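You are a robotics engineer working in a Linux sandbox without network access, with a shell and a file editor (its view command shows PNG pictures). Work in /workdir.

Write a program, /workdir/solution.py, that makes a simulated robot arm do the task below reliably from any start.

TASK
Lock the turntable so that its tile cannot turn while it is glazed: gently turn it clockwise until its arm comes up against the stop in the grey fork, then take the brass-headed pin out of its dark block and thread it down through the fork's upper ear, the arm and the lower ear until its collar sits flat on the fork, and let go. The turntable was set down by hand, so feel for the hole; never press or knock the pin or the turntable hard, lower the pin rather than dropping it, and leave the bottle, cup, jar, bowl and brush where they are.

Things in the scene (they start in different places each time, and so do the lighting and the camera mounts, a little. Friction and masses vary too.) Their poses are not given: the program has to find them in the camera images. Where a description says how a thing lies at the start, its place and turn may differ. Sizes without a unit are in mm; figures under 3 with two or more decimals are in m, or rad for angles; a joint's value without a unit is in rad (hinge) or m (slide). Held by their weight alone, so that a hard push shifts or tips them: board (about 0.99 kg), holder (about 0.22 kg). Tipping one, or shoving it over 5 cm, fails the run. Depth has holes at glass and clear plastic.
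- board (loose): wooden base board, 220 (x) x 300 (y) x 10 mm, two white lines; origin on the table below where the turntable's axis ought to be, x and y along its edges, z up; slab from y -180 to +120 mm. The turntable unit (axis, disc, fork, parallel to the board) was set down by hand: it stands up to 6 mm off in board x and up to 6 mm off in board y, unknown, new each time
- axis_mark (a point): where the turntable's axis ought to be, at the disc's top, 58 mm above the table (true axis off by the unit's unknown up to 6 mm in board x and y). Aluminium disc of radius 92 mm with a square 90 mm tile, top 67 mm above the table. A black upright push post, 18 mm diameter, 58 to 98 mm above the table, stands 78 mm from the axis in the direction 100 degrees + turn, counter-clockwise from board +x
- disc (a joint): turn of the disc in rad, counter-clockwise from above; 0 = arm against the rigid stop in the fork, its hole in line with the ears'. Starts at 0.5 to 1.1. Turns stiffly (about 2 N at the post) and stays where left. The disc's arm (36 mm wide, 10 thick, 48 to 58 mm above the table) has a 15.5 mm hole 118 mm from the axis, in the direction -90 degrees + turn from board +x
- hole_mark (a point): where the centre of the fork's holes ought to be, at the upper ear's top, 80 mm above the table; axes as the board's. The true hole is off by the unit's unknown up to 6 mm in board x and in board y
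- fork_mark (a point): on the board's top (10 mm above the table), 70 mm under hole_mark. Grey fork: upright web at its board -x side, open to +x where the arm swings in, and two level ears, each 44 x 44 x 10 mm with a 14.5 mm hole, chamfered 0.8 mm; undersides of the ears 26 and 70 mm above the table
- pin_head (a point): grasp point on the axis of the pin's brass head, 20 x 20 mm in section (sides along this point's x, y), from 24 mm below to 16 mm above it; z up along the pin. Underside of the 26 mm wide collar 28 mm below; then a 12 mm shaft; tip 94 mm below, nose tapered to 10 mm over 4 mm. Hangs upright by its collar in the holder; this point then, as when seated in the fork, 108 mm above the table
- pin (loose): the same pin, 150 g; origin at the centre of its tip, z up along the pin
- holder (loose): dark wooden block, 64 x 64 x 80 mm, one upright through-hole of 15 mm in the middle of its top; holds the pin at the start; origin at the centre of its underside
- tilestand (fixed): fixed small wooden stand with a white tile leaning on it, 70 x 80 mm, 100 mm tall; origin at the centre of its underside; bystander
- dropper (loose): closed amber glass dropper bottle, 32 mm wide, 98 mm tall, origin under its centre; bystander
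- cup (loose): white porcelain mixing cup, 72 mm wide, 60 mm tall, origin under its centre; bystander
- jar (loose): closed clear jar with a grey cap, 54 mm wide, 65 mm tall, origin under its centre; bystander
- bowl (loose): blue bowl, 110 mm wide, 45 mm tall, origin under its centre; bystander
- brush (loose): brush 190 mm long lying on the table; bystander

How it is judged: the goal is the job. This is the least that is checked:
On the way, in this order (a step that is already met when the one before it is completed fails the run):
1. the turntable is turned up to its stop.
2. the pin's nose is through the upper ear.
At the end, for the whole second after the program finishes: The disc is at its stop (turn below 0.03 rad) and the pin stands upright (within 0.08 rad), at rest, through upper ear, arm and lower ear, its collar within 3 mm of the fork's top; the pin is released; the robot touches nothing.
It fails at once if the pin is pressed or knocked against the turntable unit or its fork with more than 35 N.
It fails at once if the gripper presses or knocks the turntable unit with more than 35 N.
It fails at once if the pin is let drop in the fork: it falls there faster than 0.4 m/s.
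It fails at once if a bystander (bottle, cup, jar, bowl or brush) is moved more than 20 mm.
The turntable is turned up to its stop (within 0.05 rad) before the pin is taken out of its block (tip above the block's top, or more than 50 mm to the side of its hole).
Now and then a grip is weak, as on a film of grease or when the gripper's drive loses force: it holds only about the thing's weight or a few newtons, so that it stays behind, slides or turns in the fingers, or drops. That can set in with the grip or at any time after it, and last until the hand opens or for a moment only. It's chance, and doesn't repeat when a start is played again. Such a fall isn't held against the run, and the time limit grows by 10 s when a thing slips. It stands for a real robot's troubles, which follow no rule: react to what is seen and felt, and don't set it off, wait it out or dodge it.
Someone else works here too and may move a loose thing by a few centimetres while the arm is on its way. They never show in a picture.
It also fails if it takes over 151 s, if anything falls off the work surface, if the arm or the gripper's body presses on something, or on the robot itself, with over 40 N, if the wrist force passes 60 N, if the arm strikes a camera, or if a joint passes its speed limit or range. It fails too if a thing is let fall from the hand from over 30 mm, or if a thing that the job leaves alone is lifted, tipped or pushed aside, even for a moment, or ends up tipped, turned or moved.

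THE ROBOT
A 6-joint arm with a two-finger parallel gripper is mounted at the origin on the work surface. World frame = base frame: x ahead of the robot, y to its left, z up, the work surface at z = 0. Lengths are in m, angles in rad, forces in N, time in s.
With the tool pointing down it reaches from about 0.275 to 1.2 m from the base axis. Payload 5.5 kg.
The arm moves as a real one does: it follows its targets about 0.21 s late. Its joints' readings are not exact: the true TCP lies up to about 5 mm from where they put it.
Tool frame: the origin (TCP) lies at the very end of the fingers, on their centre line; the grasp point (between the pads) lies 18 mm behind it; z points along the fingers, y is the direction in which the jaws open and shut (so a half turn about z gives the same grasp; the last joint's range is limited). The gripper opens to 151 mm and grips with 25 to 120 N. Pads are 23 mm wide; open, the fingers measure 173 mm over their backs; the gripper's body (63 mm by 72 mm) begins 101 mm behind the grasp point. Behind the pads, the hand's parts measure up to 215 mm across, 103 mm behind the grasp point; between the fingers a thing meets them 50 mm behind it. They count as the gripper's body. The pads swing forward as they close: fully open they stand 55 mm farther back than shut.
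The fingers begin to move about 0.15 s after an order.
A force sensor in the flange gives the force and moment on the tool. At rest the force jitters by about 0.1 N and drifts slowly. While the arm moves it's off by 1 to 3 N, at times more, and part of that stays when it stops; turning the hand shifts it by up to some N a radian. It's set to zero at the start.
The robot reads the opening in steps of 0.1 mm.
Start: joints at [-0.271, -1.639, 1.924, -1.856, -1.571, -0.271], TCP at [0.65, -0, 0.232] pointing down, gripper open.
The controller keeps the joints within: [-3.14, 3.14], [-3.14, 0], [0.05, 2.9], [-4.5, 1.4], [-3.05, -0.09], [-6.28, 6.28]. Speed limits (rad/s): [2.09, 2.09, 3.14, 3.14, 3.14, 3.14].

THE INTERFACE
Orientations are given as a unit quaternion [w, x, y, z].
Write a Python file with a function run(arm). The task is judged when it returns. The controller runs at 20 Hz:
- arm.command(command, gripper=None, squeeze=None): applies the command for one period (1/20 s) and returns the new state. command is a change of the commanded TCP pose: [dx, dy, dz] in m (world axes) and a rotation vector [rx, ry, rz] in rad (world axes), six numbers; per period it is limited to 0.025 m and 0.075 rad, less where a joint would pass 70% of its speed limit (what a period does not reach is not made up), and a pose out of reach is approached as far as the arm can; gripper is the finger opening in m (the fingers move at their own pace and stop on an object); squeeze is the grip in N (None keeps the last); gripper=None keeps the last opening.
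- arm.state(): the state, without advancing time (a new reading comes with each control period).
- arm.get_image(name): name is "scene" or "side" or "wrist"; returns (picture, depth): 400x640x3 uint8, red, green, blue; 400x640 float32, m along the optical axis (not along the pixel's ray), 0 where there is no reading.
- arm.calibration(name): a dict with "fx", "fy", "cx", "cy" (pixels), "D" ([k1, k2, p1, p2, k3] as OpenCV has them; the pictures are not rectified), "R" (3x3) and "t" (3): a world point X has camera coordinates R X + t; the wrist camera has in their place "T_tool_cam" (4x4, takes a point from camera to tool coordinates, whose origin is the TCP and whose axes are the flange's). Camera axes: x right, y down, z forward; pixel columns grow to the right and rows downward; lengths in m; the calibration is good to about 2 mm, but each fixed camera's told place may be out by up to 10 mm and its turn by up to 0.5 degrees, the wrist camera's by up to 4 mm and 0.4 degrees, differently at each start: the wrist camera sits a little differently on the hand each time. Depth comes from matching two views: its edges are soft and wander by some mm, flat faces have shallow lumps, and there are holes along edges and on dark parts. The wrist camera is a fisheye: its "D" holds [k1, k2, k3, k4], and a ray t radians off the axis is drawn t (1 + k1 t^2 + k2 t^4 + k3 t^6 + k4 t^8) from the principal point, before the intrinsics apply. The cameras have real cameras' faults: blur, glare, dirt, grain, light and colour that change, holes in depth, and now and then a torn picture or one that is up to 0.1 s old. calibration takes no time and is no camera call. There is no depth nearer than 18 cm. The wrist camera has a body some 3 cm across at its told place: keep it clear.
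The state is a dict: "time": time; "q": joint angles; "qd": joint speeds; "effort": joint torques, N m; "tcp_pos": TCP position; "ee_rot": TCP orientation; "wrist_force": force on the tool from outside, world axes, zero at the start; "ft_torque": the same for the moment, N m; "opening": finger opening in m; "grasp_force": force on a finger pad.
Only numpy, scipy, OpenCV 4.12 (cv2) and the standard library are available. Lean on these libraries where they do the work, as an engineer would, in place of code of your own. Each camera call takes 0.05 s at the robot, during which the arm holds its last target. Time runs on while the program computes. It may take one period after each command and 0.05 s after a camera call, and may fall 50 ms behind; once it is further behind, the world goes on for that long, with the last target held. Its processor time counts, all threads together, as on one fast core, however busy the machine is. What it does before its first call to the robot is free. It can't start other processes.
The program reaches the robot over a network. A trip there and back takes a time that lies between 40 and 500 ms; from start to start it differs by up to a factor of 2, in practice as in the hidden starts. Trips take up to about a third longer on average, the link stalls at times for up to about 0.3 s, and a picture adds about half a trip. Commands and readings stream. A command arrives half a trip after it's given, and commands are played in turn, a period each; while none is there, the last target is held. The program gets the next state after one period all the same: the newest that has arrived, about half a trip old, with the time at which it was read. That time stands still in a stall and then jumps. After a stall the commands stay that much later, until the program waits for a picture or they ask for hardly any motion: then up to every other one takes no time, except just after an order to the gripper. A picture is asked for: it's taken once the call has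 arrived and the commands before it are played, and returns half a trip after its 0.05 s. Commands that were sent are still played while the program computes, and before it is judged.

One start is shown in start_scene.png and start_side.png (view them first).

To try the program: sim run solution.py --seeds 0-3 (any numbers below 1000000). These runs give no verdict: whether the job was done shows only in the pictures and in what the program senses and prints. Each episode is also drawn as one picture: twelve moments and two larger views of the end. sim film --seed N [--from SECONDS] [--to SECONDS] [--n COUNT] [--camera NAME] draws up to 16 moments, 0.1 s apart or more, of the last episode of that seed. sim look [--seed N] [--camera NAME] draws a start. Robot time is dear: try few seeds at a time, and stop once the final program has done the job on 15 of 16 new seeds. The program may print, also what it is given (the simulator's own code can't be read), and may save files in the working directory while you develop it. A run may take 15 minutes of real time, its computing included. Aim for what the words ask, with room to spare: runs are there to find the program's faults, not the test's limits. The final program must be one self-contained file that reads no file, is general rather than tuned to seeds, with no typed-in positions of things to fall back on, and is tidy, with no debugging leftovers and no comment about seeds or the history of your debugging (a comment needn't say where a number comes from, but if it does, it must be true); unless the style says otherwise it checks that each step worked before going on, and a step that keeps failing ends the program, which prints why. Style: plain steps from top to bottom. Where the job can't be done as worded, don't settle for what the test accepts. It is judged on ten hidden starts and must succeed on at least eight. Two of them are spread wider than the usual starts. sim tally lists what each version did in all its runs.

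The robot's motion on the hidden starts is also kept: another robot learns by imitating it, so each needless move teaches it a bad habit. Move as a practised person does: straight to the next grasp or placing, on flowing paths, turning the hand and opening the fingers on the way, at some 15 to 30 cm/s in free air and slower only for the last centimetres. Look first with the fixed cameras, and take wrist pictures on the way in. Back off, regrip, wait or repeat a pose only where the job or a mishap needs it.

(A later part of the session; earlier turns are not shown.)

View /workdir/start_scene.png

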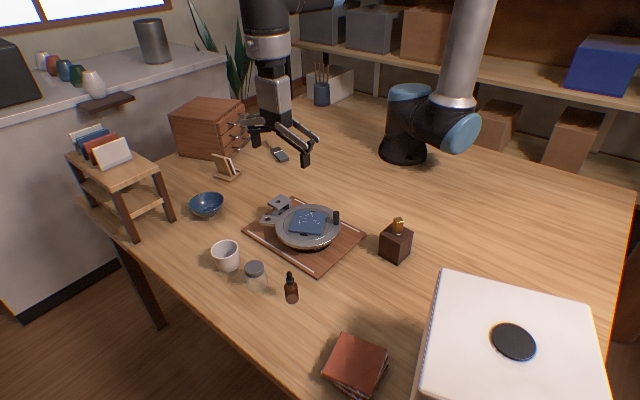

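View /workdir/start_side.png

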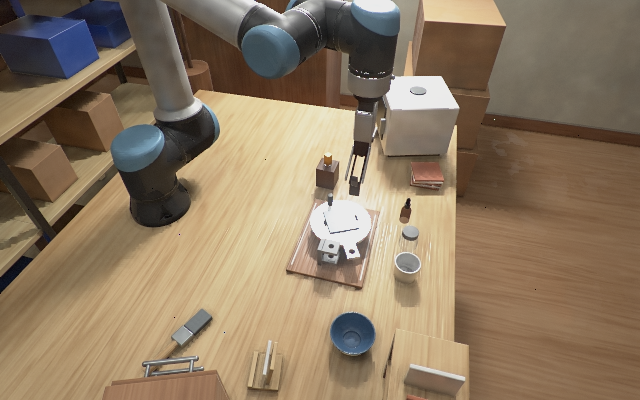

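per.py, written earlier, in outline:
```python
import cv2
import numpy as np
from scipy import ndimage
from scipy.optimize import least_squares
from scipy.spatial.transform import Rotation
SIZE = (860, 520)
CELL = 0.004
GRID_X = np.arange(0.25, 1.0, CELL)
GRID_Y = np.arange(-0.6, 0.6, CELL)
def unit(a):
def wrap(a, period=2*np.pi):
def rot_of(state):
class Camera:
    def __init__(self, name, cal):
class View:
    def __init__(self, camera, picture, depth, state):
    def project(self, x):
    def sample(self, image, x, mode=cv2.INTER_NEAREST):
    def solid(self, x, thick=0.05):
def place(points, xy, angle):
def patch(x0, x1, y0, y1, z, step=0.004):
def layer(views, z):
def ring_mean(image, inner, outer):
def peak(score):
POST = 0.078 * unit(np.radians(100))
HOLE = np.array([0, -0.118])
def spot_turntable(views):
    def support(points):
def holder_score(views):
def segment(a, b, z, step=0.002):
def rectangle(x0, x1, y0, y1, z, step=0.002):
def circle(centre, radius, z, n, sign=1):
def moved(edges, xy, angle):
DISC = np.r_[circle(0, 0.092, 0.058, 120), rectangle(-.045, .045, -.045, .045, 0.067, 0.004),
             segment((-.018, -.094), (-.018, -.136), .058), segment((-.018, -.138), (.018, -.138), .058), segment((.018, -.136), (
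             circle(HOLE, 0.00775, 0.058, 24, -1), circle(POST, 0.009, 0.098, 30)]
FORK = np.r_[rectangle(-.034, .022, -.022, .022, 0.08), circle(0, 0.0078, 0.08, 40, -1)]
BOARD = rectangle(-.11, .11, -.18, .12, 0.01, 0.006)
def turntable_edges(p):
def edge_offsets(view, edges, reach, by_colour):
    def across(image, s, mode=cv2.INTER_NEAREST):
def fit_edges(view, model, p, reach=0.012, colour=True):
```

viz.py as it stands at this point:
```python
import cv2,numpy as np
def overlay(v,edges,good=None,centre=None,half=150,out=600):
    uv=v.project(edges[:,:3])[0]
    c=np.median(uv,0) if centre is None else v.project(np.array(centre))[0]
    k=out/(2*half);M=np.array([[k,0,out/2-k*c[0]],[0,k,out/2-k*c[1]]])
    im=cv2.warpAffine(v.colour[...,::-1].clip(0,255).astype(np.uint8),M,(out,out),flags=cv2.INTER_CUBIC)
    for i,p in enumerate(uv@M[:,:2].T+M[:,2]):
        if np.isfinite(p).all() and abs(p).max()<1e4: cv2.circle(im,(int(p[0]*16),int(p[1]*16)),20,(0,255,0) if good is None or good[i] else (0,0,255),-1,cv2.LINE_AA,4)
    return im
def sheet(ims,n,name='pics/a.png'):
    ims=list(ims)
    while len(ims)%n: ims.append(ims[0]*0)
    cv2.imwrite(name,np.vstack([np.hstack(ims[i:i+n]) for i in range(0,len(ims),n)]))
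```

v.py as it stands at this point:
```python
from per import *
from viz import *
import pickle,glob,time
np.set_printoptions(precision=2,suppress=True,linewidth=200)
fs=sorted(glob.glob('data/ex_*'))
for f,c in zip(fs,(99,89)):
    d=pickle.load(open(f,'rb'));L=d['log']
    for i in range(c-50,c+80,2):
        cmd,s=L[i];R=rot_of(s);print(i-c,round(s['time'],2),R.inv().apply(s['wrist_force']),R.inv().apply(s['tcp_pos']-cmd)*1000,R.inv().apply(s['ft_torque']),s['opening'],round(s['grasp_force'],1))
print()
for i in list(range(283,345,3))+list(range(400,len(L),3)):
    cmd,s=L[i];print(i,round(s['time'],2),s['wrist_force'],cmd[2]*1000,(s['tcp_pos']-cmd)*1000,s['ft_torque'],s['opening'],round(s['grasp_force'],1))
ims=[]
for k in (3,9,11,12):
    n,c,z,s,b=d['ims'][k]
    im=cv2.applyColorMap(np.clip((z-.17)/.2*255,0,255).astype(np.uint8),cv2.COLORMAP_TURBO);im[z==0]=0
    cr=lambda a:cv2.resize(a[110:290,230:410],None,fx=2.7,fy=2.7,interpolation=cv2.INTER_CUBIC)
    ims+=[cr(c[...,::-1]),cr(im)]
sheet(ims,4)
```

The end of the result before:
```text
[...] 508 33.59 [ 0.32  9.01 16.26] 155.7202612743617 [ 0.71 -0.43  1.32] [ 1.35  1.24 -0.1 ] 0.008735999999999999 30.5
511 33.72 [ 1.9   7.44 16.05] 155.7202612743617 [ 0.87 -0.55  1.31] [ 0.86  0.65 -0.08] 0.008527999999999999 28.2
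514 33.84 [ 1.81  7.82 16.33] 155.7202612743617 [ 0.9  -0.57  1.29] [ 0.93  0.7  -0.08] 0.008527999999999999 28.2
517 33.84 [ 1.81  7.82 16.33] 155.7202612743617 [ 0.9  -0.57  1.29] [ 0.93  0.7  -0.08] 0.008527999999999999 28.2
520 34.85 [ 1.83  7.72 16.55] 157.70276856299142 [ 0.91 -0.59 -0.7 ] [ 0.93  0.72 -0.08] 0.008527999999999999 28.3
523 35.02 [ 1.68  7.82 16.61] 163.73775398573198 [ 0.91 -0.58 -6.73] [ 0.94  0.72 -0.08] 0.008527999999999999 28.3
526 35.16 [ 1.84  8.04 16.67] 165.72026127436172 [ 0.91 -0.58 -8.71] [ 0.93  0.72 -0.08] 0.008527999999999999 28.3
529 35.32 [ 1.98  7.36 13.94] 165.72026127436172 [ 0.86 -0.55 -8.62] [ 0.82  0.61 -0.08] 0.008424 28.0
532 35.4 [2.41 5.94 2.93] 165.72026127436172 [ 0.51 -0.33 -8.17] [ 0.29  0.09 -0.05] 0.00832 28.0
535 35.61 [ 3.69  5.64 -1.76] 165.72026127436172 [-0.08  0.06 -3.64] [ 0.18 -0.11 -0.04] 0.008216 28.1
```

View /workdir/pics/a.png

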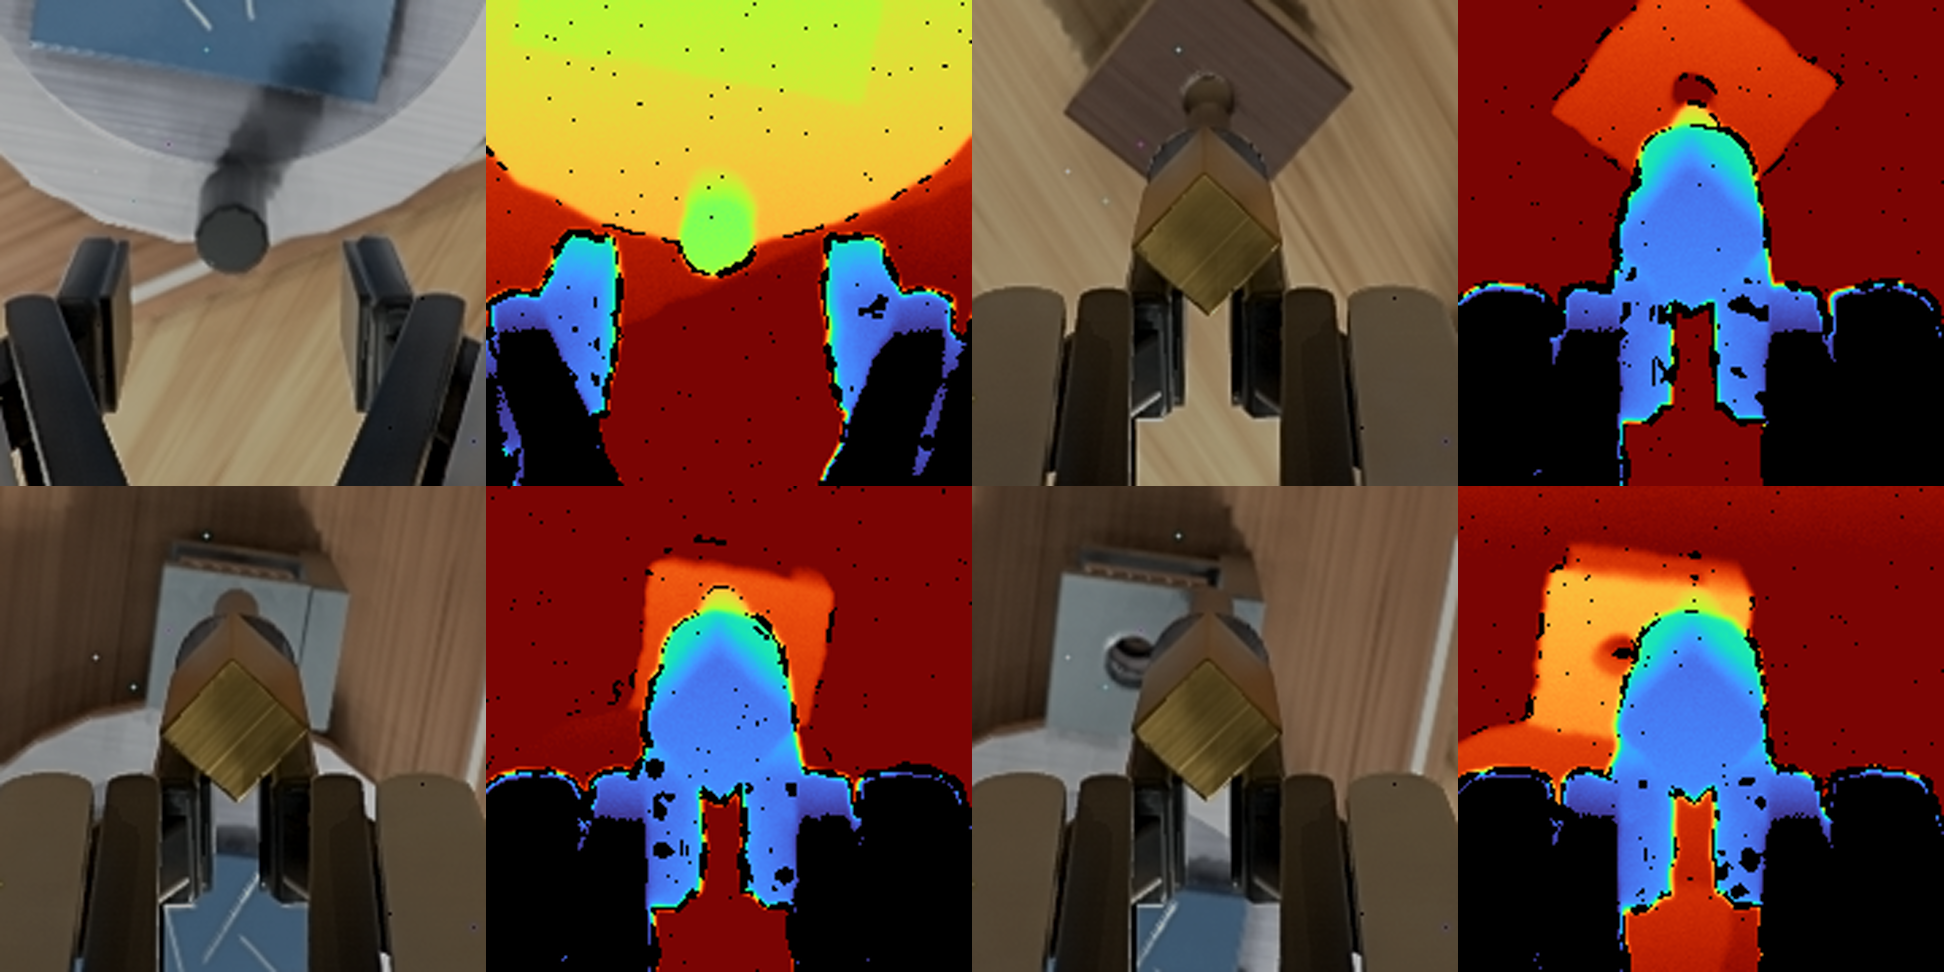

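```bash
cd /workdir; cat > v.py <<'E'
from per import *
from viz import *
import pickle,glob,time
np.set_printoptions(precision=2,suppress=True,linewidth=200)
fs=sorted(glob.glob('data/ex_*'))
ims=[]
for f in fs:
    d=pickle.load(open(f,'rb'));cam=Camera('wrist',d['cal']['wrist'])
    for k in (3,5,6):
        n,c,z,s,b=d['ims'][k];v=View(cam,c,z,s)
        P=v.points.reshape(-1,3);P=P[np.isfinite(P[:,0])]
        P=rot_of(s).inv().apply(P+[0,0,v.table]-s['tcp_pos'])*1000
        P=P[(P[:,2]<15)&(abs(P[:,1])<60)&(abs(P[:,0])<30)]
        im=np.zeros((480,640,3),np.uint8)
        for g in range(-60,61,10):
            cv2.line(im,(120+g*4,0),(120+g*4,480),(60,60,60)) if abs(g)<31 else 0;cv2.line(im,(0,340+g*5),(640,340+g*5),(60,60,60))
        cv2.line(im,(0,340),(640,340),(160,160,160));cv2.line(im,(120,0),(120,480),(160,160,160))
        for p in P:
            col=(0,255,0) if p[1]>0 else (0,128,255)
            if 25<abs(p[1])<32: cv2.circle(im,(int(120+p[0]*4),int(340+p[2]*5)),1,col)
            cv2.circle(im,(int(440+p[1]*3.3),int(340+p[2]*5)),0,col)
        ims.append(im)
sheet(ims,3)
E
python3 v.py
```

View /workdir/pics/a.png

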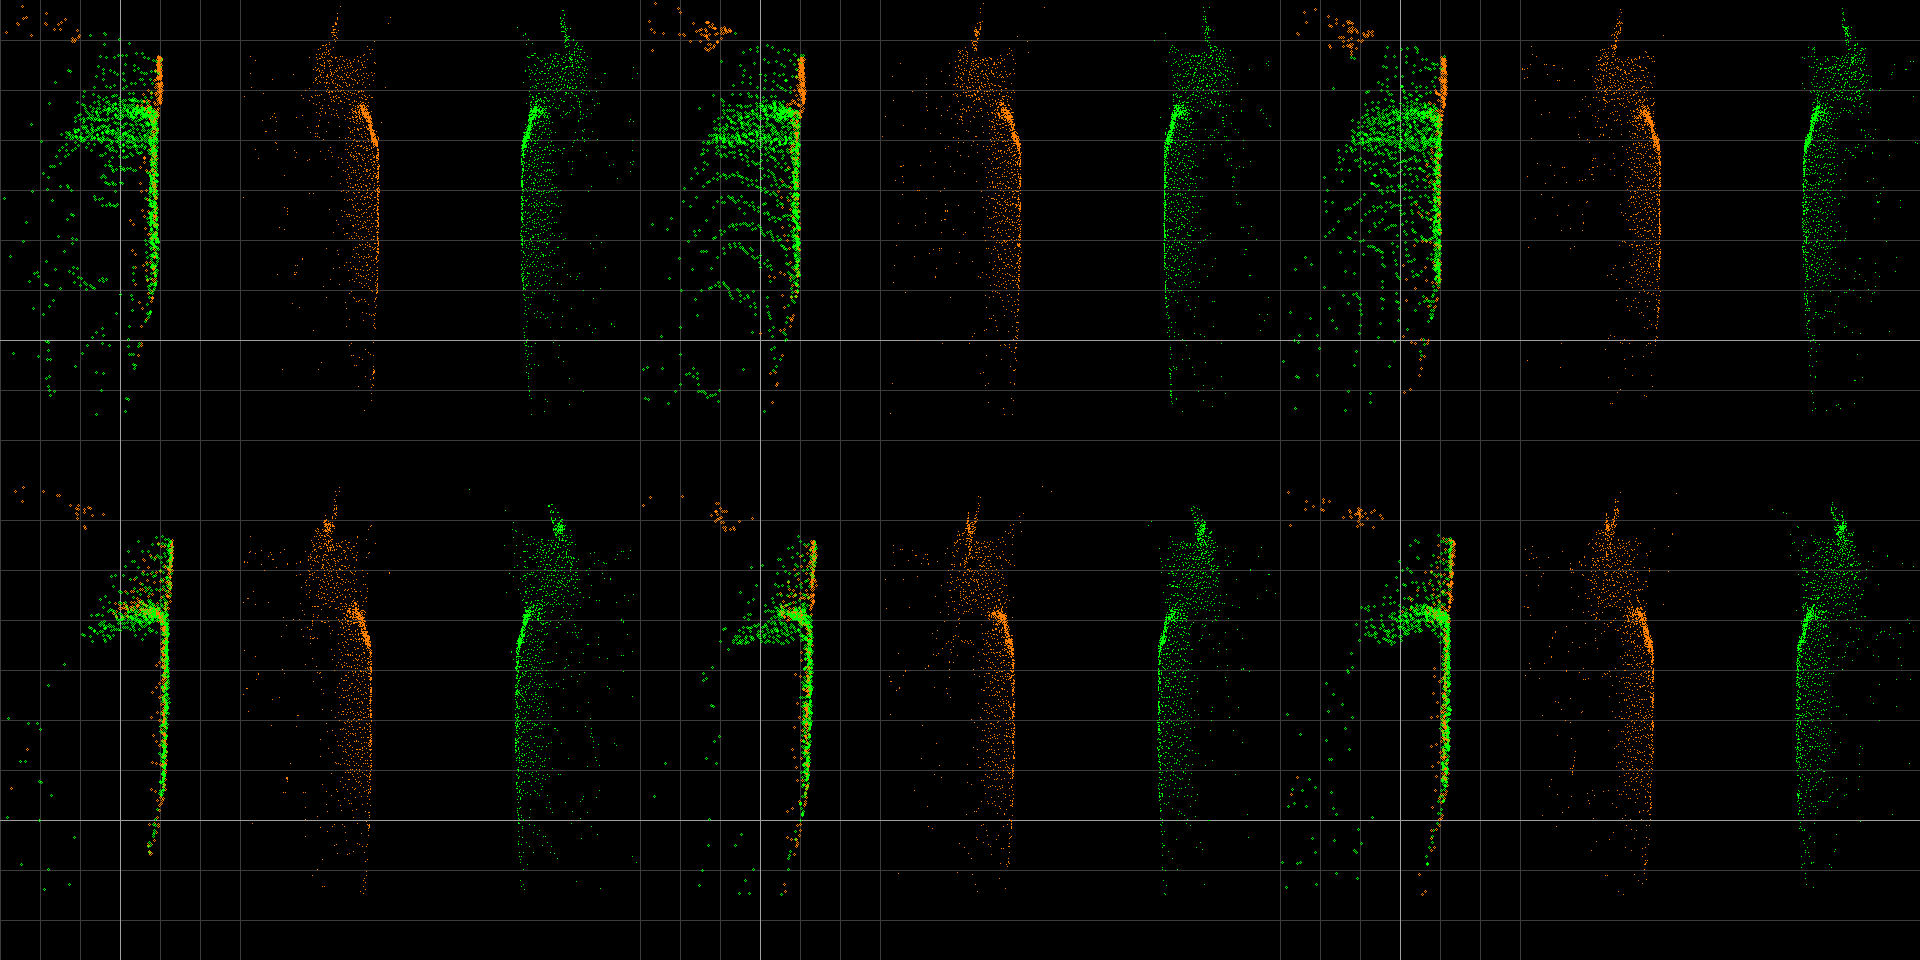

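```bash
cd /workdir; cat > solution.py <<'E'
"""Lock the turntable: turn it to its stop, then thread the pin down through the fork.

The fixed cameras give rough places, the wrist camera refines each on the way in, and the stop,
the hole and the seat are confirmed by touch. Lengths are in m, angles in rad, forces in N.
"""
from collections import namedtuple

import cv2
import numpy as np
from scipy import ndimage
from scipy.optimize import least_squares
from scipy.spatial.transform import Rotation, Slerp

# Turntable: heights above the table, and places in the board's frame with the disc at its stop.
POST_RADIUS, POST_ORBIT, POST_BEARING = 0.009, 0.078, np.radians(100)
POST = POST_ORBIT * np.array([np.cos(POST_BEARING), np.sin(POST_BEARING)])
HOLE = np.array([0, -0.118])
FORK_TOP, ARM_TOP = 0.080, 0.058

# Pin: distances from the top of its head.
HEAD_LENGTH, COLLAR_END, PIN_LENGTH = 0.040, 0.044, 0.110
SHAFT_LENGTH = PIN_LENGTH - COLLAR_END
HEAD_TOP = FORK_TOP + COLLAR_END    # height of the head, in the block as in the fork

# Hand.
JAW_GAP, SQUEEZE = 0.044, 25
PAD_FACE = 0.011                    # from the tool's centre line to the fingers' camera side
PERIOD = 0.05
FAST, NEAR, SLOW, TURN_RATE = 0.26, 0.12, 0.04, 1.2
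UP = np.array([0, 0, 1.0])

# Cells in which the work surface is searched.
CELL = 0.004
GRID = np.dstack(np.meshgrid(np.arange(0.25, 1.0, CELL), np.arange(-0.6, 0.6, CELL), indexing="ij"))

Turntable = namedtuple("Turntable", "axis yaw turn")


class Failure(Exception):
    """A step cannot be done."""


# ---------------------------------------------------------------- geometry

def unit(angle):
    return np.stack([np.cos(angle), np.sin(angle)], -1)


def wrap(angle, period=2 * np.pi):
    return (angle + period / 2) % period - period / 2


def pointing_down(yaw):
    """Hand orientation with the fingers down and the camera's side towards yaw."""
    return Rotation.from_euler("xz", [np.pi, yaw])


def yaw_of(rot):
    x = rot.apply([1, 0, 0])
    return np.arctan2(x[1], x[0])


def place(points, xy, angle):
    """Turn points about z by one angle or many, then shift them to xy."""
    c, s = np.cos(angle)[..., None], np.sin(angle)[..., None]
    x, y, z = points.T
    return np.stack(np.broadcast_arrays(xy[0] + c * x - s * y, xy[1] + s * x + c * y, z), -1)


def patch(x0, x1, y0, y1, z, step=0.004):
    """Points that fill a level rectangle."""
    x, y = np.meshgrid(np.arange(x0, x1 + 1e-6, step), np.arange(y0, y1 + 1e-6, step))
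    return np.c_[x.ravel(), y.ravel(), np.full(x.size, z)]


# An outline is a set of rows [x, y, z, nx, ny, 0]: points on the edge of a level face, with the
# normal that points off the face.

def rectangle(x0, x1, y0, y1, z, step):
    corners = np.array([(x0, y0), (x1, y0), (x1, y1), (x0, y1)])
    sides = []
    for a, b in zip(corners, np.roll(corners, -1, 0)):
        length = np.linalg.norm(b - a)
        along = (b - a) / length
        for s in np.linspace(0.002, length - 0.002, int(length / step)):
            sides.append([*(a + s * along), z, along[1], -along[0], 0])
    return np.array(sides)


def circle(centre, radius, z, count, hole=False):
    out = unit(np.linspace(0, 2 * np.pi, count, endpoint=False))
    return np.c_[centre + radius * out, np.full(count, z), -out if hole else out, np.zeros(count)]


def place_outline(outline, xy, angle):
    return np.c_[place(outline[:, :3], xy, angle), place(outline[:, 3:], (0, 0), angle)]


DISC_OUTLINE = np.r_[circle(0, 0.0915, ARM_TOP, 120),
                     rectangle(-0.045, 0.045, -0.045, 0.045, 0.067, 0.003),
                     rectangle(-0.018, 0.018, -0.138, -0.085, ARM_TOP, 0.003),
                     circle(POST, POST_RADIUS, 0.098, 30)]
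FORK_OUTLINE = np.r_[rectangle(-0.034, 0.022, -0.022, 0.022, FORK_TOP, 0.002),
                     circle(0, 0.0076, FORK_TOP, 40, hole=True)]
BOARD_OUTLINE = rectangle(-0.11, 0.11, -0.18, 0.12, 0.010, 0.004)
HEAD_OUTLINE = rectangle(-0.01, 0.01, -0.01, 0.01, 0, 0.001)


# ---------------------------------------------------------------- cameras

class Camera:
    """Rectifies a camera's pictures to those of a pinhole camera."""
    SIZE = (860, 520)

    def __init__(self, cal):
        self.cal, self.on_wrist = cal, "T_tool_cam" in cal
        self.focal, self.centre = cal["fx"], (np.array(self.SIZE) - 1) / 2
        told = np.array([[cal["fx"], 0, cal["cx"]], [0, cal["fy"], cal["cy"]], [0, 0, 1]])
        pinhole = np.array([[self.focal, 0, self.centre[0]], [0, self.focal, self.centre[1]], [0, 0, 1]])
        lens = cv2.fisheye if self.on_wrist else cv2
        self.maps = lens.initUndistortRectifyMap(told, np.array(cal["D"]), np.eye(3), pinhole,
                                                 self.SIZE, cv2.CV_32FC1)
        pixels = np.dstack(np.meshgrid(np.arange(self.SIZE[0]), np.arange(self.SIZE[1])))
        self.rays = np.dstack([(pixels - self.centre) / self.focal, np.ones(self.SIZE[::-1])]).astype(np.float32)
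        self.shift = np.zeros(3)    # correction of the wrist camera's told place, in tool axes


class View:
    """One picture, levelled on the table top: its z is the height above the table.

    `table` is the z at which the arm's own readings put the table there.
    """

    def __init__(self, camera, picture, depth, state):
        self.camera = camera
        self.hand = Rotation.from_quat(state["ee_rot"], scalar_first=True)
        if camera.on_wrist:
            mount = camera.cal["T_tool_cam"]
            rot = self.hand.as_matrix() @ mount[:3, :3]
            eye = self.hand.apply(mount[:3, 3] + camera.shift) + state["tcp_pos"]
        else:
            rot = camera.cal["R"].T
            eye = -rot @ camera.cal["t"]
        self.colour = cv2.remap(picture, *camera.maps, cv2.INTER_CUBIC).astype(np.float32)
        self.depth = cv2.remap(depth, *camera.maps, cv2.INTER_NEAREST)
        self.depth[self.depth <= 0] = np.nan
        local = camera.rays * self.depth[..., None]

        low = local[::5, ::5].reshape(-1, 3) @ rot.T
        low = low[(abs(low[:, 2] + eye[2]) < 0.025) & (np.linalg.norm(low, axis=1) < 2.2 * eye[2])]
        if len(low) < 200:
            raise Failure("the table does not show in the depth picture")
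        terms = np.c_[low[:, :2], np.ones(len(low))]
        plane = np.array([0, 0, np.percentile(low[:, 2], 20)])
        for band in (0.005, 0.004, 0.004, 0.003, 0.003):
            on = abs(low[:, 2] - terms @ plane) < band * max(1, 1.8 * eye[2])
            plane = np.linalg.lstsq(terms[on], low[on, 2], rcond=None)[0]
        self.table = eye[2] + plane[2]
        self.rot = Rotation.from_rotvec([-plane[1], plane[0], 0]).as_matrix() @ rot
        self.eye = np.r_[eye[:2], -plane[2]]
        self.tcp = state["tcp_pos"] - self.table * UP
        self.points = local @ self.rot.T.astype(np.float32) + self.eye.astype(np.float32)
        self.height = np.ascontiguousarray(self.points[..., 2])

    def project(self, points):
        """Pixels and depths of points."""
        local = (points - self.eye) @ self.rot
        return local[..., :2] / local[..., 2:] * self.camera.focal + self.camera.centre, local[..., 2]

    def sample(self, image, points, mode=cv2.INTER_NEAREST):
        """What an image holds where a 2-D array of points is drawn."""
        return cv2.remap(image, self.project(points)[0].astype(np.float32), None, mode, borderValue=(np.nan,) * 4)

    def solid(self, points):
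        """1 for points just behind a seen surface, -1 for those in free air, 0 where unknown."""
        behind = self.project(points)[1] - self.sample(self.depth, points)
        return ((behind > 0) & (behind < 0.05)).astype(np.float32) - (behind < 0)

    def near_hand(self):
        """The seen points around the fingers, in tool coordinates."""
        return self.hand.inv().apply(self.points[self.depth < 0.36] - self.tcp)

    def align_to_fingers(self):
        """Correct the wrist camera's sideways mounting error from where it sees the parted fingers."""
        x, y, z = self.near_hand().T
        pads = (z > -0.036) & (z < -0.014) & (x > -0.02) & (x < 0.02) & (abs(abs(y) - JAW_GAP / 2 - 0.004) < 0.012)
        left, right = pads & (y < 0), pads & (y > 0)
        if min(left.sum(), right.sum()) < 60:
            return
        middle = (np.percentile(y[left], 92) + np.percentile(y[right], 8)) / 2
        error = np.array([np.percentile(x[pads], 75) - PAD_FACE, middle, 0])
        self.camera.shift = self.camera.shift - error
        self.eye = self.eye - self.hand.apply(error)
        self.points -= self.hand.apply(error).astype(np.float32)


# ---------------------------------------------------------------- finding things

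def layer(views, z):
    """Which cells of the grid are solid or free at a height."""
    cells = np.dstack([GRID, np.full(GRID.shape[:2], z)])
    return np.clip(sum(view.solid(cells) for view in views), -1, 1)


def ring_mean(cells, inner, outer):
    reach = int(outer / CELL)
    radius = np.hypot(*np.mgrid[-reach:reach + 1, -reach:reach + 1]) * CELL
    ring = ((radius >= inner) & (radius <= outer)).astype(np.float32)
    return cv2.filter2D(cells, -1, ring / ring.sum())


def best_cell(score):
    return GRID[np.unravel_index(score.argmax(), score.shape)]


def spot_turntable(views, expected=None):
    """Rough pose of the turntable, to some 5 mm and 0.05 rad; its yaw stays near that expected."""
    level = layer(views, 0.05)
    axis = best_cell(ring_mean(level, 0, 0.09) + ring_mean(level, 0.07, 0.092) - ring_mean(level, 0.096, 0.12))
    angles = np.radians(np.arange(360.0))

    def support(*patches):
        return sum(view.solid(place(np.vstack(patches), axis, angles)) for view in views).mean(1)

    def border(inset):
        return BOARD_OUTLINE[:, :3] - inset * BOARD_OUTLINE[:, 3:] - 0.005 * UP

    arm = support(patch(-0.016, 0.016, -0.134, -0.1, 0.05))
    post = support(patch(-0.006, 0.006, -0.006, 0.006, 0.085, 0.003) + np.r_[POST, 0])
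    fork = support(patch(-0.03, 0.02, -0.138, -0.098, 0.073))
    board = fork + support(border(0.01)) - support(border(-0.01))
    if expected is not None:
        board[abs(wrap(angles - expected.yaw)) > 0.6] = -np.inf
    turns = np.arange(-2, 80)
    score = board[:, None] + (arm + post)[(np.arange(360)[:, None] + turns) % 360]
    i, j = np.unravel_index(score.argmax(), score.shape)
    return Turntable(axis, wrap(angles[i]), np.radians(turns[j]))


def spot_pin(views):
    """The three likeliest places of a block with a pin's head on it, best first."""
    block, head, above = layer(views, 0.065), layer(views, 0.11), layer(views, 0.145)
    score = (ring_mean(block, 0, 0.032) - ring_mean(block, 0.05, 0.07)
             + ring_mean(head, 0, 0.011) - ring_mean(head, 0.022, 0.045) - ring_mean(above, 0, 0.04))
    tall = np.maximum(layer(views, 0.16), layer(views, 0.2)).clip(0, 1)
    score -= 5 * ring_mean(np.maximum(tall, above.clip(0, 1)), 0, 0.08)
    places = []
    for _ in range(3):
        places.append(best_cell(score))
        score[np.linalg.norm(GRID - places[-1], axis=2) < 0.08] = -np.inf
    return places


def edge_offsets(view, outline, reach, by_colour):
    """How far along its normal each point's edge is seen, and whether it is seen at all."""
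    def across(image, offsets, mode=cv2.INTER_NEAREST):
        return view.sample(image, outline[:, None, :3] + offsets[:, None] * outline[:, None, 3:], mode)

    step = 0.00025
    if not by_colour:
        offsets = np.arange(-reach, reach + step / 2, step)
        rise = across(view.height, offsets) - outline[:, 2:3]
        run = np.cumsum((abs(rise) < 0.0045).astype(int) - (rise < -0.0045), 1)
        edge = (run.argmax(1) + len(offsets) - 1 - run[:, ::-1].argmax(1)) // 2
        return offsets[edge], (run.max(1) >= 6) & (run.max(1) - run[:, -1] >= 6)
    rise = across(view.height, np.linspace(-0.005, 0.005, 11)) - outline[:, 2:3]
    in_sight = (((abs(rise[:, :5]) < 0.005).sum(1) >= 2) & ~(rise > 0.008).any(1)
                & (rise[:, 6:] < -0.002).any(1))
    offsets = np.arange(-reach - 8 * step, reach + 8.5 * step, step)
    colours = np.nan_to_num(across(view.colour, offsets, cv2.INTER_LINEAR))
    slope = np.linalg.norm(ndimage.gaussian_filter1d(colours, 2, 1, order=1), axis=2)[:, 8:-8]
    edge = slope.argmax(1)
    return offsets[edge + 8], in_sight & (edge > 0) & (edge < slope.shape[1] - 1) & (slope.max(1) > 0.7)


def fit_outline(view, outline_at, pose, reach=0.012):
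    """Fit a pose to the edges in depth, then to the sharper ones in colour; also say which points fit."""
    for reach, by_colour in ((reach, False), (0.007, False), (0.003, True), (0.00175, True)):
        outline, start = outline_at(pose), pose
        offset, seen = edge_offsets(view, outline, reach, by_colour)
        normal = outline[seen, 3:]
        edge = outline[seen, :3] + offset[seen, None] * normal

        def misfit(trial):
            return 1000 * np.r_[((outline_at(trial)[seen, :3] - edge) * normal).sum(1), 0.003 * (trial - start)]

        pose = least_squares(misfit, start, loss="cauchy", f_scale=0.6 if by_colour else 2.0,
                             x_scale="jac", max_nfev=12).x
    offset, seen = edge_offsets(view, outline_at(pose), 0.007, False)
    return pose, seen & (abs(offset) < 0.003)


def measure_turntable(view, rough):
    """Pose of the turntable from a wrist picture, or None if it does not fit."""
    def outline_at(pose):
        axis, yaw, disc_angle, board_offset = pose[:2], pose[2], pose[3], pose[4:]
        return np.r_[place_outline(DISC_OUTLINE, axis, disc_angle),
                     place_outline(FORK_OUTLINE + np.r_[HOLE, 0, 0, 0, 0], axis, yaw),
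                     place_outline(BOARD_OUTLINE + np.r_[board_offset, 0, 0, 0, 0], axis, yaw)]

    pose, fits = fit_outline(view, outline_at, np.r_[rough.axis, rough.yaw, rough.yaw + rough.turn, 0, 0])
    if min(fits[:len(DISC_OUTLINE)].sum(), fits[len(DISC_OUTLINE):].sum()) < 30:
        return None
    return Turntable(pose[:2], pose[2], pose[3] - pose[2])


def measure_hole(view, near, yaw):
    """Centre of the fork's hole and the fork's yaw from a wrist picture, or None."""
    top, around = layer([view], 0.074), layer([view], 0.095)
    score = ring_mean(top, 0, 0.026) - ring_mean(top, 0.04, 0.055) - ring_mean(around, 0, 0.02)
    score[np.linalg.norm(GRID - near, axis=2) > 0.08] = -np.inf
    middle = best_cell(score)
    fits = [fit_outline(view, lambda pose: place_outline(FORK_OUTLINE, pose[:2], pose[2]), np.r_[start, yaw])
            for start in (near, middle + 0.006 * unit(yaw))]
    pose, fit = max(fits, key=lambda result: result[1].sum())
    return (pose[:2], pose[2]) if fit[:-40].sum() >= 40 else None


def measure_head(view, near):
    """Centre of the top of an upright pin's head and its yaw from a wrist picture, or None."""
    top = (abs(view.height - HEAD_TOP) < 0.005) & (np.linalg.norm(view.points[..., :2] - near, axis=2) < 0.09)
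    top = cv2.morphologyEx(top.astype(np.uint8), cv2.MORPH_CLOSE, np.ones((3, 3)))
    count, labels, stats, _ = cv2.connectedComponentsWithStats(cv2.morphologyEx(top, cv2.MORPH_OPEN, np.ones((5, 5))))
    if count < 2:
        return None
    points = view.points[(labels == 1 + stats[1:, cv2.CC_STAT_AREA].argmax()) & np.isfinite(view.height)]
    centre, sides, degrees = cv2.minAreaRect(1000 * points[:, :2])
    if min(sides) < 10 or max(sides) > 32:
        return None
    z = np.percentile(points[:, 2], 60)
    fits = [fit_outline(view, lambda pose: place_outline(HEAD_OUTLINE + [0, 0, z, 0, 0, 0], pose[:2], pose[2]),
                        np.r_[np.array(centre) / 1000, np.radians(degrees + turn)], 0.007) for turn in (0, 45)]
    outlines = [place_outline(HEAD_OUTLINE + [0, 0, z, 0, 0, 0], pose[:2], pose[2]) for pose, _ in fits]
    offsets = [edge_offsets(view, outline, 0.003, True) for outline in outlines]
    pose, fit = fits[np.argmax([(seen & (abs(offset) < 0.0007)).sum() for offset, seen in offsets])]
    return (np.r_[pose[:2], z], pose[2]) if fit.sum() >= 30 else None


def pin_distance(points):
    """Signed distance to the pin's surface; the origin is the top of its head, z runs to its tip."""
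    def solid(*outside):
        outside = np.array(outside)
        return np.linalg.norm(outside.clip(0), axis=0) + outside.max(0).clip(None, 0)

    x, y, z = points.T
    radius = np.hypot(x, y)
    return np.min([solid(abs(x) - 0.01, abs(y) - 0.01, -z, z - HEAD_LENGTH),
                   solid(radius - 0.013, HEAD_LENGTH - z, z - COLLAR_END),
                   solid(radius - 0.006, HEAD_LENGTH - z, z - PIN_LENGTH)], axis=0)


def measure_grip(view, tilt=0.0):
    """How the pin sits between the pads: top of its head in tool coordinates and its tilt, or None."""
    points = view.near_hand()
    points = points[(abs(points[:, 1]) < 0.004) & (np.linalg.norm(points, axis=1) < 0.115)]
    points = points[view.hand.apply(points)[:, 2] + view.tcp[2] > FORK_TOP + 0.006]
    if len(points) < 150:
        return None
    points = points[::len(points) // 150]

    def misfit(pose):
        return 1000 * pin_distance(Rotation.from_euler("y", -pose[2]).apply(points - [pose[0], 0, pose[1]]))

    starts = [(-0.016 * np.sin(t), slide - 0.018 - 0.016 * np.cos(t), t)
              for t in tilt + np.array([0, -0.4, 0.4]) for slide in (0, 0.02)]
    fit = min((least_squares(misfit, start, loss="cauchy", f_scale=0.7, x_scale=[0.01, 0.01, 0.2], max_nfev=25)
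               for start in starts), key=lambda result: result.cost)
    if np.mean(abs(fit.fun) < 1.5) < 0.6:
        return None
    return np.array([fit.x[0], 0, fit.x[1]]), fit.x[2]


# ---------------------------------------------------------------- the arm

class Robot:
    """Keeps the commanded pose and turns paths into smooth streams of commands."""

    def __init__(self, arm):
        self.arm = arm
        self.cameras = {name: Camera(arm.calibration(name)) for name in ("scene", "side", "wrist")}
        self.state = arm.state()
        self.pos = np.array(self.state["tcp_pos"])
        self.rot = Rotation.from_quat(self.state["ee_rot"], scalar_first=True)
        self.history = [self.state]

    def step(self, pos=None, rot=None, gripper=None):
        pos = self.pos if pos is None else np.array(pos)
        rot = self.rot if rot is None else rot
        change = np.r_[pos - self.pos, (rot * self.rot.inv()).as_rotvec()]
        self.state = self.arm.command(change, gripper=gripper, squeeze=SQUEEZE)
        self.pos, self.rot = pos, rot
        self.history.append(self.state)

    def hold(self, periods, gripper=None):
        for _ in range(periods):
            self.step(gripper=gripper)
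            gripper = None

    def glide(self, *legs, gripper=None, stop_if=None):
        """Flow through legs of (position, orientation, speed); False if stop_if cut the move short."""
        places = np.array([self.pos] + [leg[0] for leg in legs])
        rots = Rotation.concatenate([self.rot] + [leg[1] for leg in legs])
        travel = np.linalg.norm(np.diff(places, axis=0), axis=1) / [leg[2] for leg in legs]
        turning = (rots[1:] * rots[:-1].inv()).magnitude() / TURN_RATE
        times = np.r_[0, np.cumsum(np.maximum(travel, turning) + 1e-6)]
        window = np.hanning(10)[1:-1] / np.hanning(10).sum()
        clock = (PERIOD * np.arange(2 - len(window), times[-1] / PERIOD + len(window))).clip(0, times[-1])
        tracks = [np.interp(clock, times, axis) for axis in places.T] + [clock]
        path = np.array([np.convolve(track, window, "valid") for track in tracks]).T
        orientations = Slerp(times, rots)(path[:, 3].clip(0, times[-1]))
        for pos, rot in zip(path[:, :3], orientations):
            self.step(pos, rot, gripper)
            gripper = None
            if stop_if and stop_if():
                return False
        return True

    def catch_up(self, tolerance=0.0008):
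        """Wait until the readings show the arm at its target."""
        for _ in range(30):
            if np.linalg.norm(self.state["tcp_pos"] - self.pos) < tolerance:
                return
            self.step()

    def look(self, name="wrist", settle=6):
        self.hold(settle)
        picture, depth = self.arm.get_image(name)
        self.state = self.arm.state()
        return View(self.cameras[name], picture, depth, self.state)

    def survey(self):
        return [self.look(name, settle=0) for name in self.cameras]

    def recent(self, key, count):
        return np.mean([state[key] for state in self.history[-count:]], axis=0)

    def holds_pin(self):
        return 0.016 < self.state["opening"] < 0.03


# ---------------------------------------------------------------- the steps

def astride_post(table, turn, z, lead=0.0):
    """Hand pose with the fingers either side of the post, the camera over the disc.

    `lead` shifts the hand clockwise, so that its trailing pad nears the post.
    """
    bearing = table.yaw + POST_BEARING + turn
    xy = table.axis + POST_ORBIT * unit(bearing) + lead * unit(bearing - np.pi / 2)
    return np.r_[xy, z], pointing_down(bearing - np.pi)


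def turn_to_stop(robot, table):
    """Push the post clockwise with one pad until the stop is felt; the hand stays beside the post."""
    touching = JAW_GAP / 2 - POST_RADIUS
    for attempt in range(4):
        rise = [(np.r_[robot.pos[:2], 0.125], robot.rot, NEAR)] if robot.pos[2] < 0.12 else []
        robot.glide(*rise, (*astride_post(table, table.turn, 0.125), FAST), gripper=JAW_GAP)
        view = robot.look()
        view.align_to_fingers()
        seen = measure_turntable(view, spot_turntable([view], table))
        if seen is None:
            print("the turntable is not where it was: looking for it again")
            table = spot_turntable(robot.survey())
            continue
        table, z = seen, 0.078 + view.table

        sweep = np.linspace(table.turn - 0.05, 0.07, 14) if table.turn > 0.12 else []
        begun = len(robot.history)
        robot.glide((*astride_post(table, table.turn, 0.115), NEAR),
                    (*astride_post(table, table.turn, z + 0.006, 0.002), NEAR),
                    (*astride_post(table, table.turn, z, touching - 0.002), 0.06),
                    *[(*astride_post(table, turn, z, touching), 0.07) for turn in sweep],
                    (*astride_post(table, -0.003, z, touching), 0.014))
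        pushing = [state["grasp_force"] for state in robot.history[begun:] if state["grasp_force"] > 0.2]
        stop_force = np.median(pushing or [1.3]) + 0.8
        for beyond in np.r_[np.full(10, 0.003), np.arange(0.003, 0.07, 0.001)]:
            if robot.recent("grasp_force", 2) > stop_force:
                break
            robot.step(*astride_post(table, -beyond, z, touching))
        # The stop is real only if it is felt where the picture put it.
        short = np.linalg.norm(robot.state["tcp_pos"] - astride_post(table, 0, z, touching)[0])
        table = table._replace(turn=0.0)
        if robot.recent("grasp_force", 2) > stop_force and short < 0.0025:
            return table, (*astride_post(table, 0, z + 0.003, touching - 0.005), 0.06)
        print("the stop was not felt where it was expected: looking again")
        robot.glide((*astride_post(table, 0, z, 0), SLOW))
    raise Failure("the turntable could not be turned up to its stop")


def take_pin(robot, places, leaving):
    """Find the pin upright at one of the places and close the fingers on its head."""
    for near in places:
        eye_line = np.r_[near - 0.018 * unit(yaw_of(robot.rot)), 0.16]
        robot.glide(*leaving, (np.r_[robot.pos[:2], 0.135], robot.rot, 0.2), (eye_line, robot.rot, FAST),
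                    gripper=JAW_GAP)
        leaving = []
        view = robot.look()
        view.align_to_fingers()
        head = measure_head(view, near)
        if head is not None:
            break
    else:
        raise Failure("the pin was not found")
    top, yaw = head
    top = top + view.table * UP
    rot = pointing_down(yaw_of(robot.rot) + wrap(yaw - yaw_of(robot.rot), np.pi / 2))
    robot.glide((top + 0.014 * UP, rot, NEAR), (top - 0.032 * UP, rot, 0.09))
    robot.hold(9, gripper=0.0)
    return top[:2]


def lower_pin(robot, entry, ledges):
    """Lower the pin along the hole's axis, giving way sideways; returns the depth at which it rests.

    `entry` is the hand's position with the tip level with the fork's top, `ledges` the depths at which
    the pin may land on something. The readings are late, so at a ledge the command is never let
    further ahead of them than the arm's springiness takes up gently.
    """
    lead, doubt = 0.0013, 0.0008
    xy, speed = entry[:2], 0.0
    force = torque = None
    for _ in range(400):
        depth, sent = entry[2] - robot.state["tcp_pos"][2], entry[2] - robot.pos[2]
        if depth < -0.002:
            force, torque = robot.recent("wrist_force", 8), robot.recent("ft_torque", 8)
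        else:
            if robot.recent("wrist_force", 2)[2] - force[2] > 4.5:
                return depth
            moment = robot.recent("ft_torque", 2) - torque
            sideways = np.array([-moment[1], moment[0]]) / 0.42
            if np.linalg.norm(sideways) > 1.0:
                xy = xy + 0.3 * (robot.state["tcp_pos"][:2] + sideways / 5000 - xy)
        ahead = [ledge for ledge in ledges[:-1] if depth < ledge + doubt + 0.0004] + ledges[-1:]
        limit = max(depth, ahead[0] - doubt) + lead
        if depth > ledges[-1] + 0.006:
            break
        speed = min(speed + 0.012, 0.05, 6 * max(limit - sent, 0) ** 0.9)
        robot.step(np.r_[xy, robot.pos[2] - speed * PERIOD])
    return None


def thread_pin(robot, table):
    hole = table.axis + place(np.r_[HOLE, 0][None], (0, 0), table.yaw)[0, :2]
    above = np.r_[hole, 0.212]
    lift = np.r_[robot.pos[:2], 0.19]
    robot.glide((robot.pos + 0.01 * UP, robot.rot, 0.08), (lift, robot.rot, 0.18), (above, robot.rot, FAST))
    view = robot.look()
    grip, fork = measure_grip(view), measure_hole(view, hole, table.yaw)
    print("grip", grip, "fork", fork, "was", hole, table.yaw, view.table, robot.state["opening"], robot.state["grasp_force"])
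    if grip is None or fork is None:
        raise Failure("lost")
    head, tilt = grip
    tip = head + PIN_LENGTH * np.array([np.sin(tilt), 0, np.cos(tilt)])
    entry = np.r_[fork[0], FORK_TOP + view.table] - robot.rot.apply(tip)
    robot.glide((entry + 0.03 * UP, robot.rot, NEAR), (entry + 0.008 * UP, robot.rot, 0.09), (entry + 0.001 * UP, robot.rot, SLOW))
    depth = lower_pin(robot, entry, [0, SHAFT_LENGTH])
    print("depth", depth, robot.pos - entry)
    robot.step(np.r_[robot.pos[:2], entry[2] - depth + 0.0003])
    robot.hold(3)
    robot.hold(6, gripper=JAW_GAP)
    robot.glide((robot.pos + 0.065 * UP, robot.rot, 0.18))
    view = robot.look()
    print("end", measure_head(view, fork[0]))


def run(arm):
    robot = Robot(arm)
    try:
        views = robot.survey()
        table = spot_turntable(views)
        places = spot_pin(views)
        print(table, places)
        table, leaving = turn_to_stop(robot, table)
        print(table, robot.state["time"])
        print(take_pin(robot, places, [leaving]), robot.state["time"])
        thread_pin(robot, table)
    except Failure as reason:
        print("stopped:", reason)
E
cat > mk.sh <<'E'
#!/bin/bash
# dev build: solution + recorder
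(cat solution.py rec.py; cat ${2:-/dev/null}; cat <<F
_run=run
def run(arm):
    arm=Rec(arm)
    try: _run(arm)
    finally: arm.save('$1')
F
) > dev.py
E
chmod +x mk.sh; cat > v.py <<'E'
from solution import *
from viz import *
import pickle,glob,time
np.set_printoptions(precision=4,suppress=True,linewidth=200)
for f in sorted(glob.glob('data/start*')):
    d=pickle.load(open(f,'rb'))
    V=[View(Camera(d['cal_'+n]),*d[n],d['state']) for n in ('scene','side','wrist')]
    t=time.time();print(spot_turntable(V),np.array(spot_pin(V)).ravel(),time.time()-t)
for f in sorted(glob.glob('data/ex_*')):
    d=pickle.load(open(f,'rb'));cams={n:Camera(c) for n,c in d['cal'].items()}
    V=[View(cams[n],c,z,s) for n,c,z,s,b in d['ims'][:3]];T=spot_turntable(V);pl=spot_pin(V)
    print(measure_turntable(V[2],T))
    for k in (3,5,6,7):
        n,c,z,s,b=d['ims'][k];v=View(cams[n],c,z,s);v.align_to_fingers();print(cams[n].shift*1000,end=' ');t=time.time()
        print(measure_turntable(v,spot_turntable([v],T)) if k<6 else measure_head(v,pl[0]),time.time()-t)
    v=View(cams['wrist'],*d['ims'][2][1:4]);print(measure_turntable(v,T))
for k in (10,11,12):
    n,c,z,s,b=d['ims'][k];v=View(cams[n],c,z,s);t=time.time();print(measure_hole(v,T.axis+.118*unit(T.yaw-np.pi/2),T.yaw),measure_grip(v),time.time()-t)
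E
python3 v.py
```

```text
Turntable(axis=array([0.538, 0.112]), yaw=np.float64(-0.3665191429188095), turn=np.float64(0.8726646259971648)) [0.414 0.38  0.542 0.112 0.486 0.008] 0.22233939170837402
Turntable(axis=array([0.638, 0.096]), yaw=np.float64(0.2967059728390362), turn=np.float64(1.0122909661567112)) [ 0.602  0.36   0.646  0.092  0.662 -0.02 ] 0.19474267959594727
Turntable(axis=array([0.59 , 0.108]), yaw=np.float64(-0.10471975511966036), turn=np.float64(0.767944870877505)) [ 0.554  0.42   0.598  0.108  0.57  -0.012] 0.2252488136291504
Turntable(axis=array([ 0.558, -0.04 ]), yaw=np.float64(-0.6632251157578448), turn=np.float64(0.9599310885968813)) [ 0.542 -0.384  0.474 -0.136  0.55  -0.04 ] 0.21532654762268066
Turntable(axis=array([0.578, 0.016]), yaw=np.float64(0.017453292519943098), turn=np.float64(0.5934119456780721)) [ 0.506 -0.38   0.57  -0.104  0.578  0.024] 0.21289801597595215
Turntable(axis=array([ 0.502, -0.044]), yaw=np.float64(-0.01745329251994221), turn=np.float64(0.767944870877505)) [ 0.53  -0.416  0.506 -0.04   0.49  -0.164] 0.2509629726409912
Turntable(axis=array([0.514, 0.096]), yaw=np.float64(0.41887902047863923), turn=np.float64(0.7155849933176751)) [ 0.538  0.452  0.55  -0.016  0.53   0.092] 0.2116844654083252
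Turntable(axis=array([0.558, 0.184]), yaw=np.float64(-0.12217304763960257), turn=np.float64(0.4886921905584123)) [ 0.546 -0.228  0.562  0.18   0.53   0.068] 0.32766056060791016
Turntable(axis=array([ 0.55 , -0.092]), yaw=np.float64(-0.17453292519943275), turn=np.float64(0.9424777960769379)) [ 0.446  0.272  0.558 -0.088  0.526 -0.204] 0.3079700469970703
Turntable(axis=array([ 0.65 , -0.016]), yaw=np.float64(-0.12217304763960257), turn=np.float64(1.0122909661567112)) [ 0.526  0.228  0.654 -0.016  0.626 -0.136] 0.212388277053833
Turntable(axis=array([0.5431, 0.115 ]), yaw=np.float64(-0.38561244311735), turn=np.float64(0.8823083972538412))
[ 2.3798 -3.0445  0.    ] Turntable(axis=array([0.5447, 0.1184]), yaw=np.float64(-0.3870619861173548), turn=np.float64(0.8657612964777598)) 0.1725172996520996
[ 1.9543 -3.7597  0.    ] Turntable(axis=array([0.5464, 0.1184]), yaw=np.float64(-0.3909457115761807), turn=np.float64(0.006365798521569377)) 0.15427112579345703
[ 1.473  -3.5521  0.    ] (array([0.4188, 0.382 , 0.124 ]), np.float64(0.17885602025356792)) 0.10089921951293945
[ 0.8689 -3.1722  0.    ] (array([0.4197, 0.3814, 0.1241]), np.float64(1.7399754335807582)) 0.11006975173950195
Turntable(axis=array([0.544 , 0.1181]), yaw=np.float64(-0.38573795597933547), turn=np.float64(7.165906760379104))
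Turntable(axis=array([ 0.5595, -0.0391]), yaw=np.float64(-0.6603061734308316), turn=np.float64(0.9794463456065442))
[ 0.0591 -1.1116  0.    ] Turntable(axis=array([ 0.5599, -0.0388]), yaw=np.float64(-0.6595739731945727), turn=np.float64(0.9765934819780905)) 0.1811978816986084
[-0.7677 -1.9133  0.    ] Turntable(axis=array([ 0.5639, -0.04  ]), yaw=np.float64(-0.6881203832472524), turn=np.float64(0.002415955267892511)) 0.17319464683532715
[-0.2385 -1.5823  0.    ] (array([ 0.5468, -0.3806,  0.1242]), np.float64(0.48158099765256374)) 0.0914924144744873
[ 0.0237 -1.7638  0.    ] (array([ 0.547 , -0.3804,  0.124 ]), np.float64(0.4860902104221294)) 0.10788393020629883
Turntable(axis=array([ 0.5595, -0.0373]), yaw=np.float64(-0.660255579917663), turn=np.float64(0.9797705805532739))
(array([ 0.4886, -0.1322]), np.float64(-0.6896128034818093)) (array([ 0.0205,  0.    , -0.0314]), np.float64(-0.01989517503625246)) 0.24286532402038574
(array([ 0.4887, -0.1327]), np.float64(-0.6909323011812414)) (array([ 0.0209,  0.    , -0.0314]), np.float64(-0.02416826574133569)) 0.17718911170959473
(array([ 0.4886, -0.1324]), np.float64(-0.6894804810274686)) (array([ 0.0197,  0.    , -0.0317]), np.float64(0.08957461388070033)) 0.2358841896057129
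```

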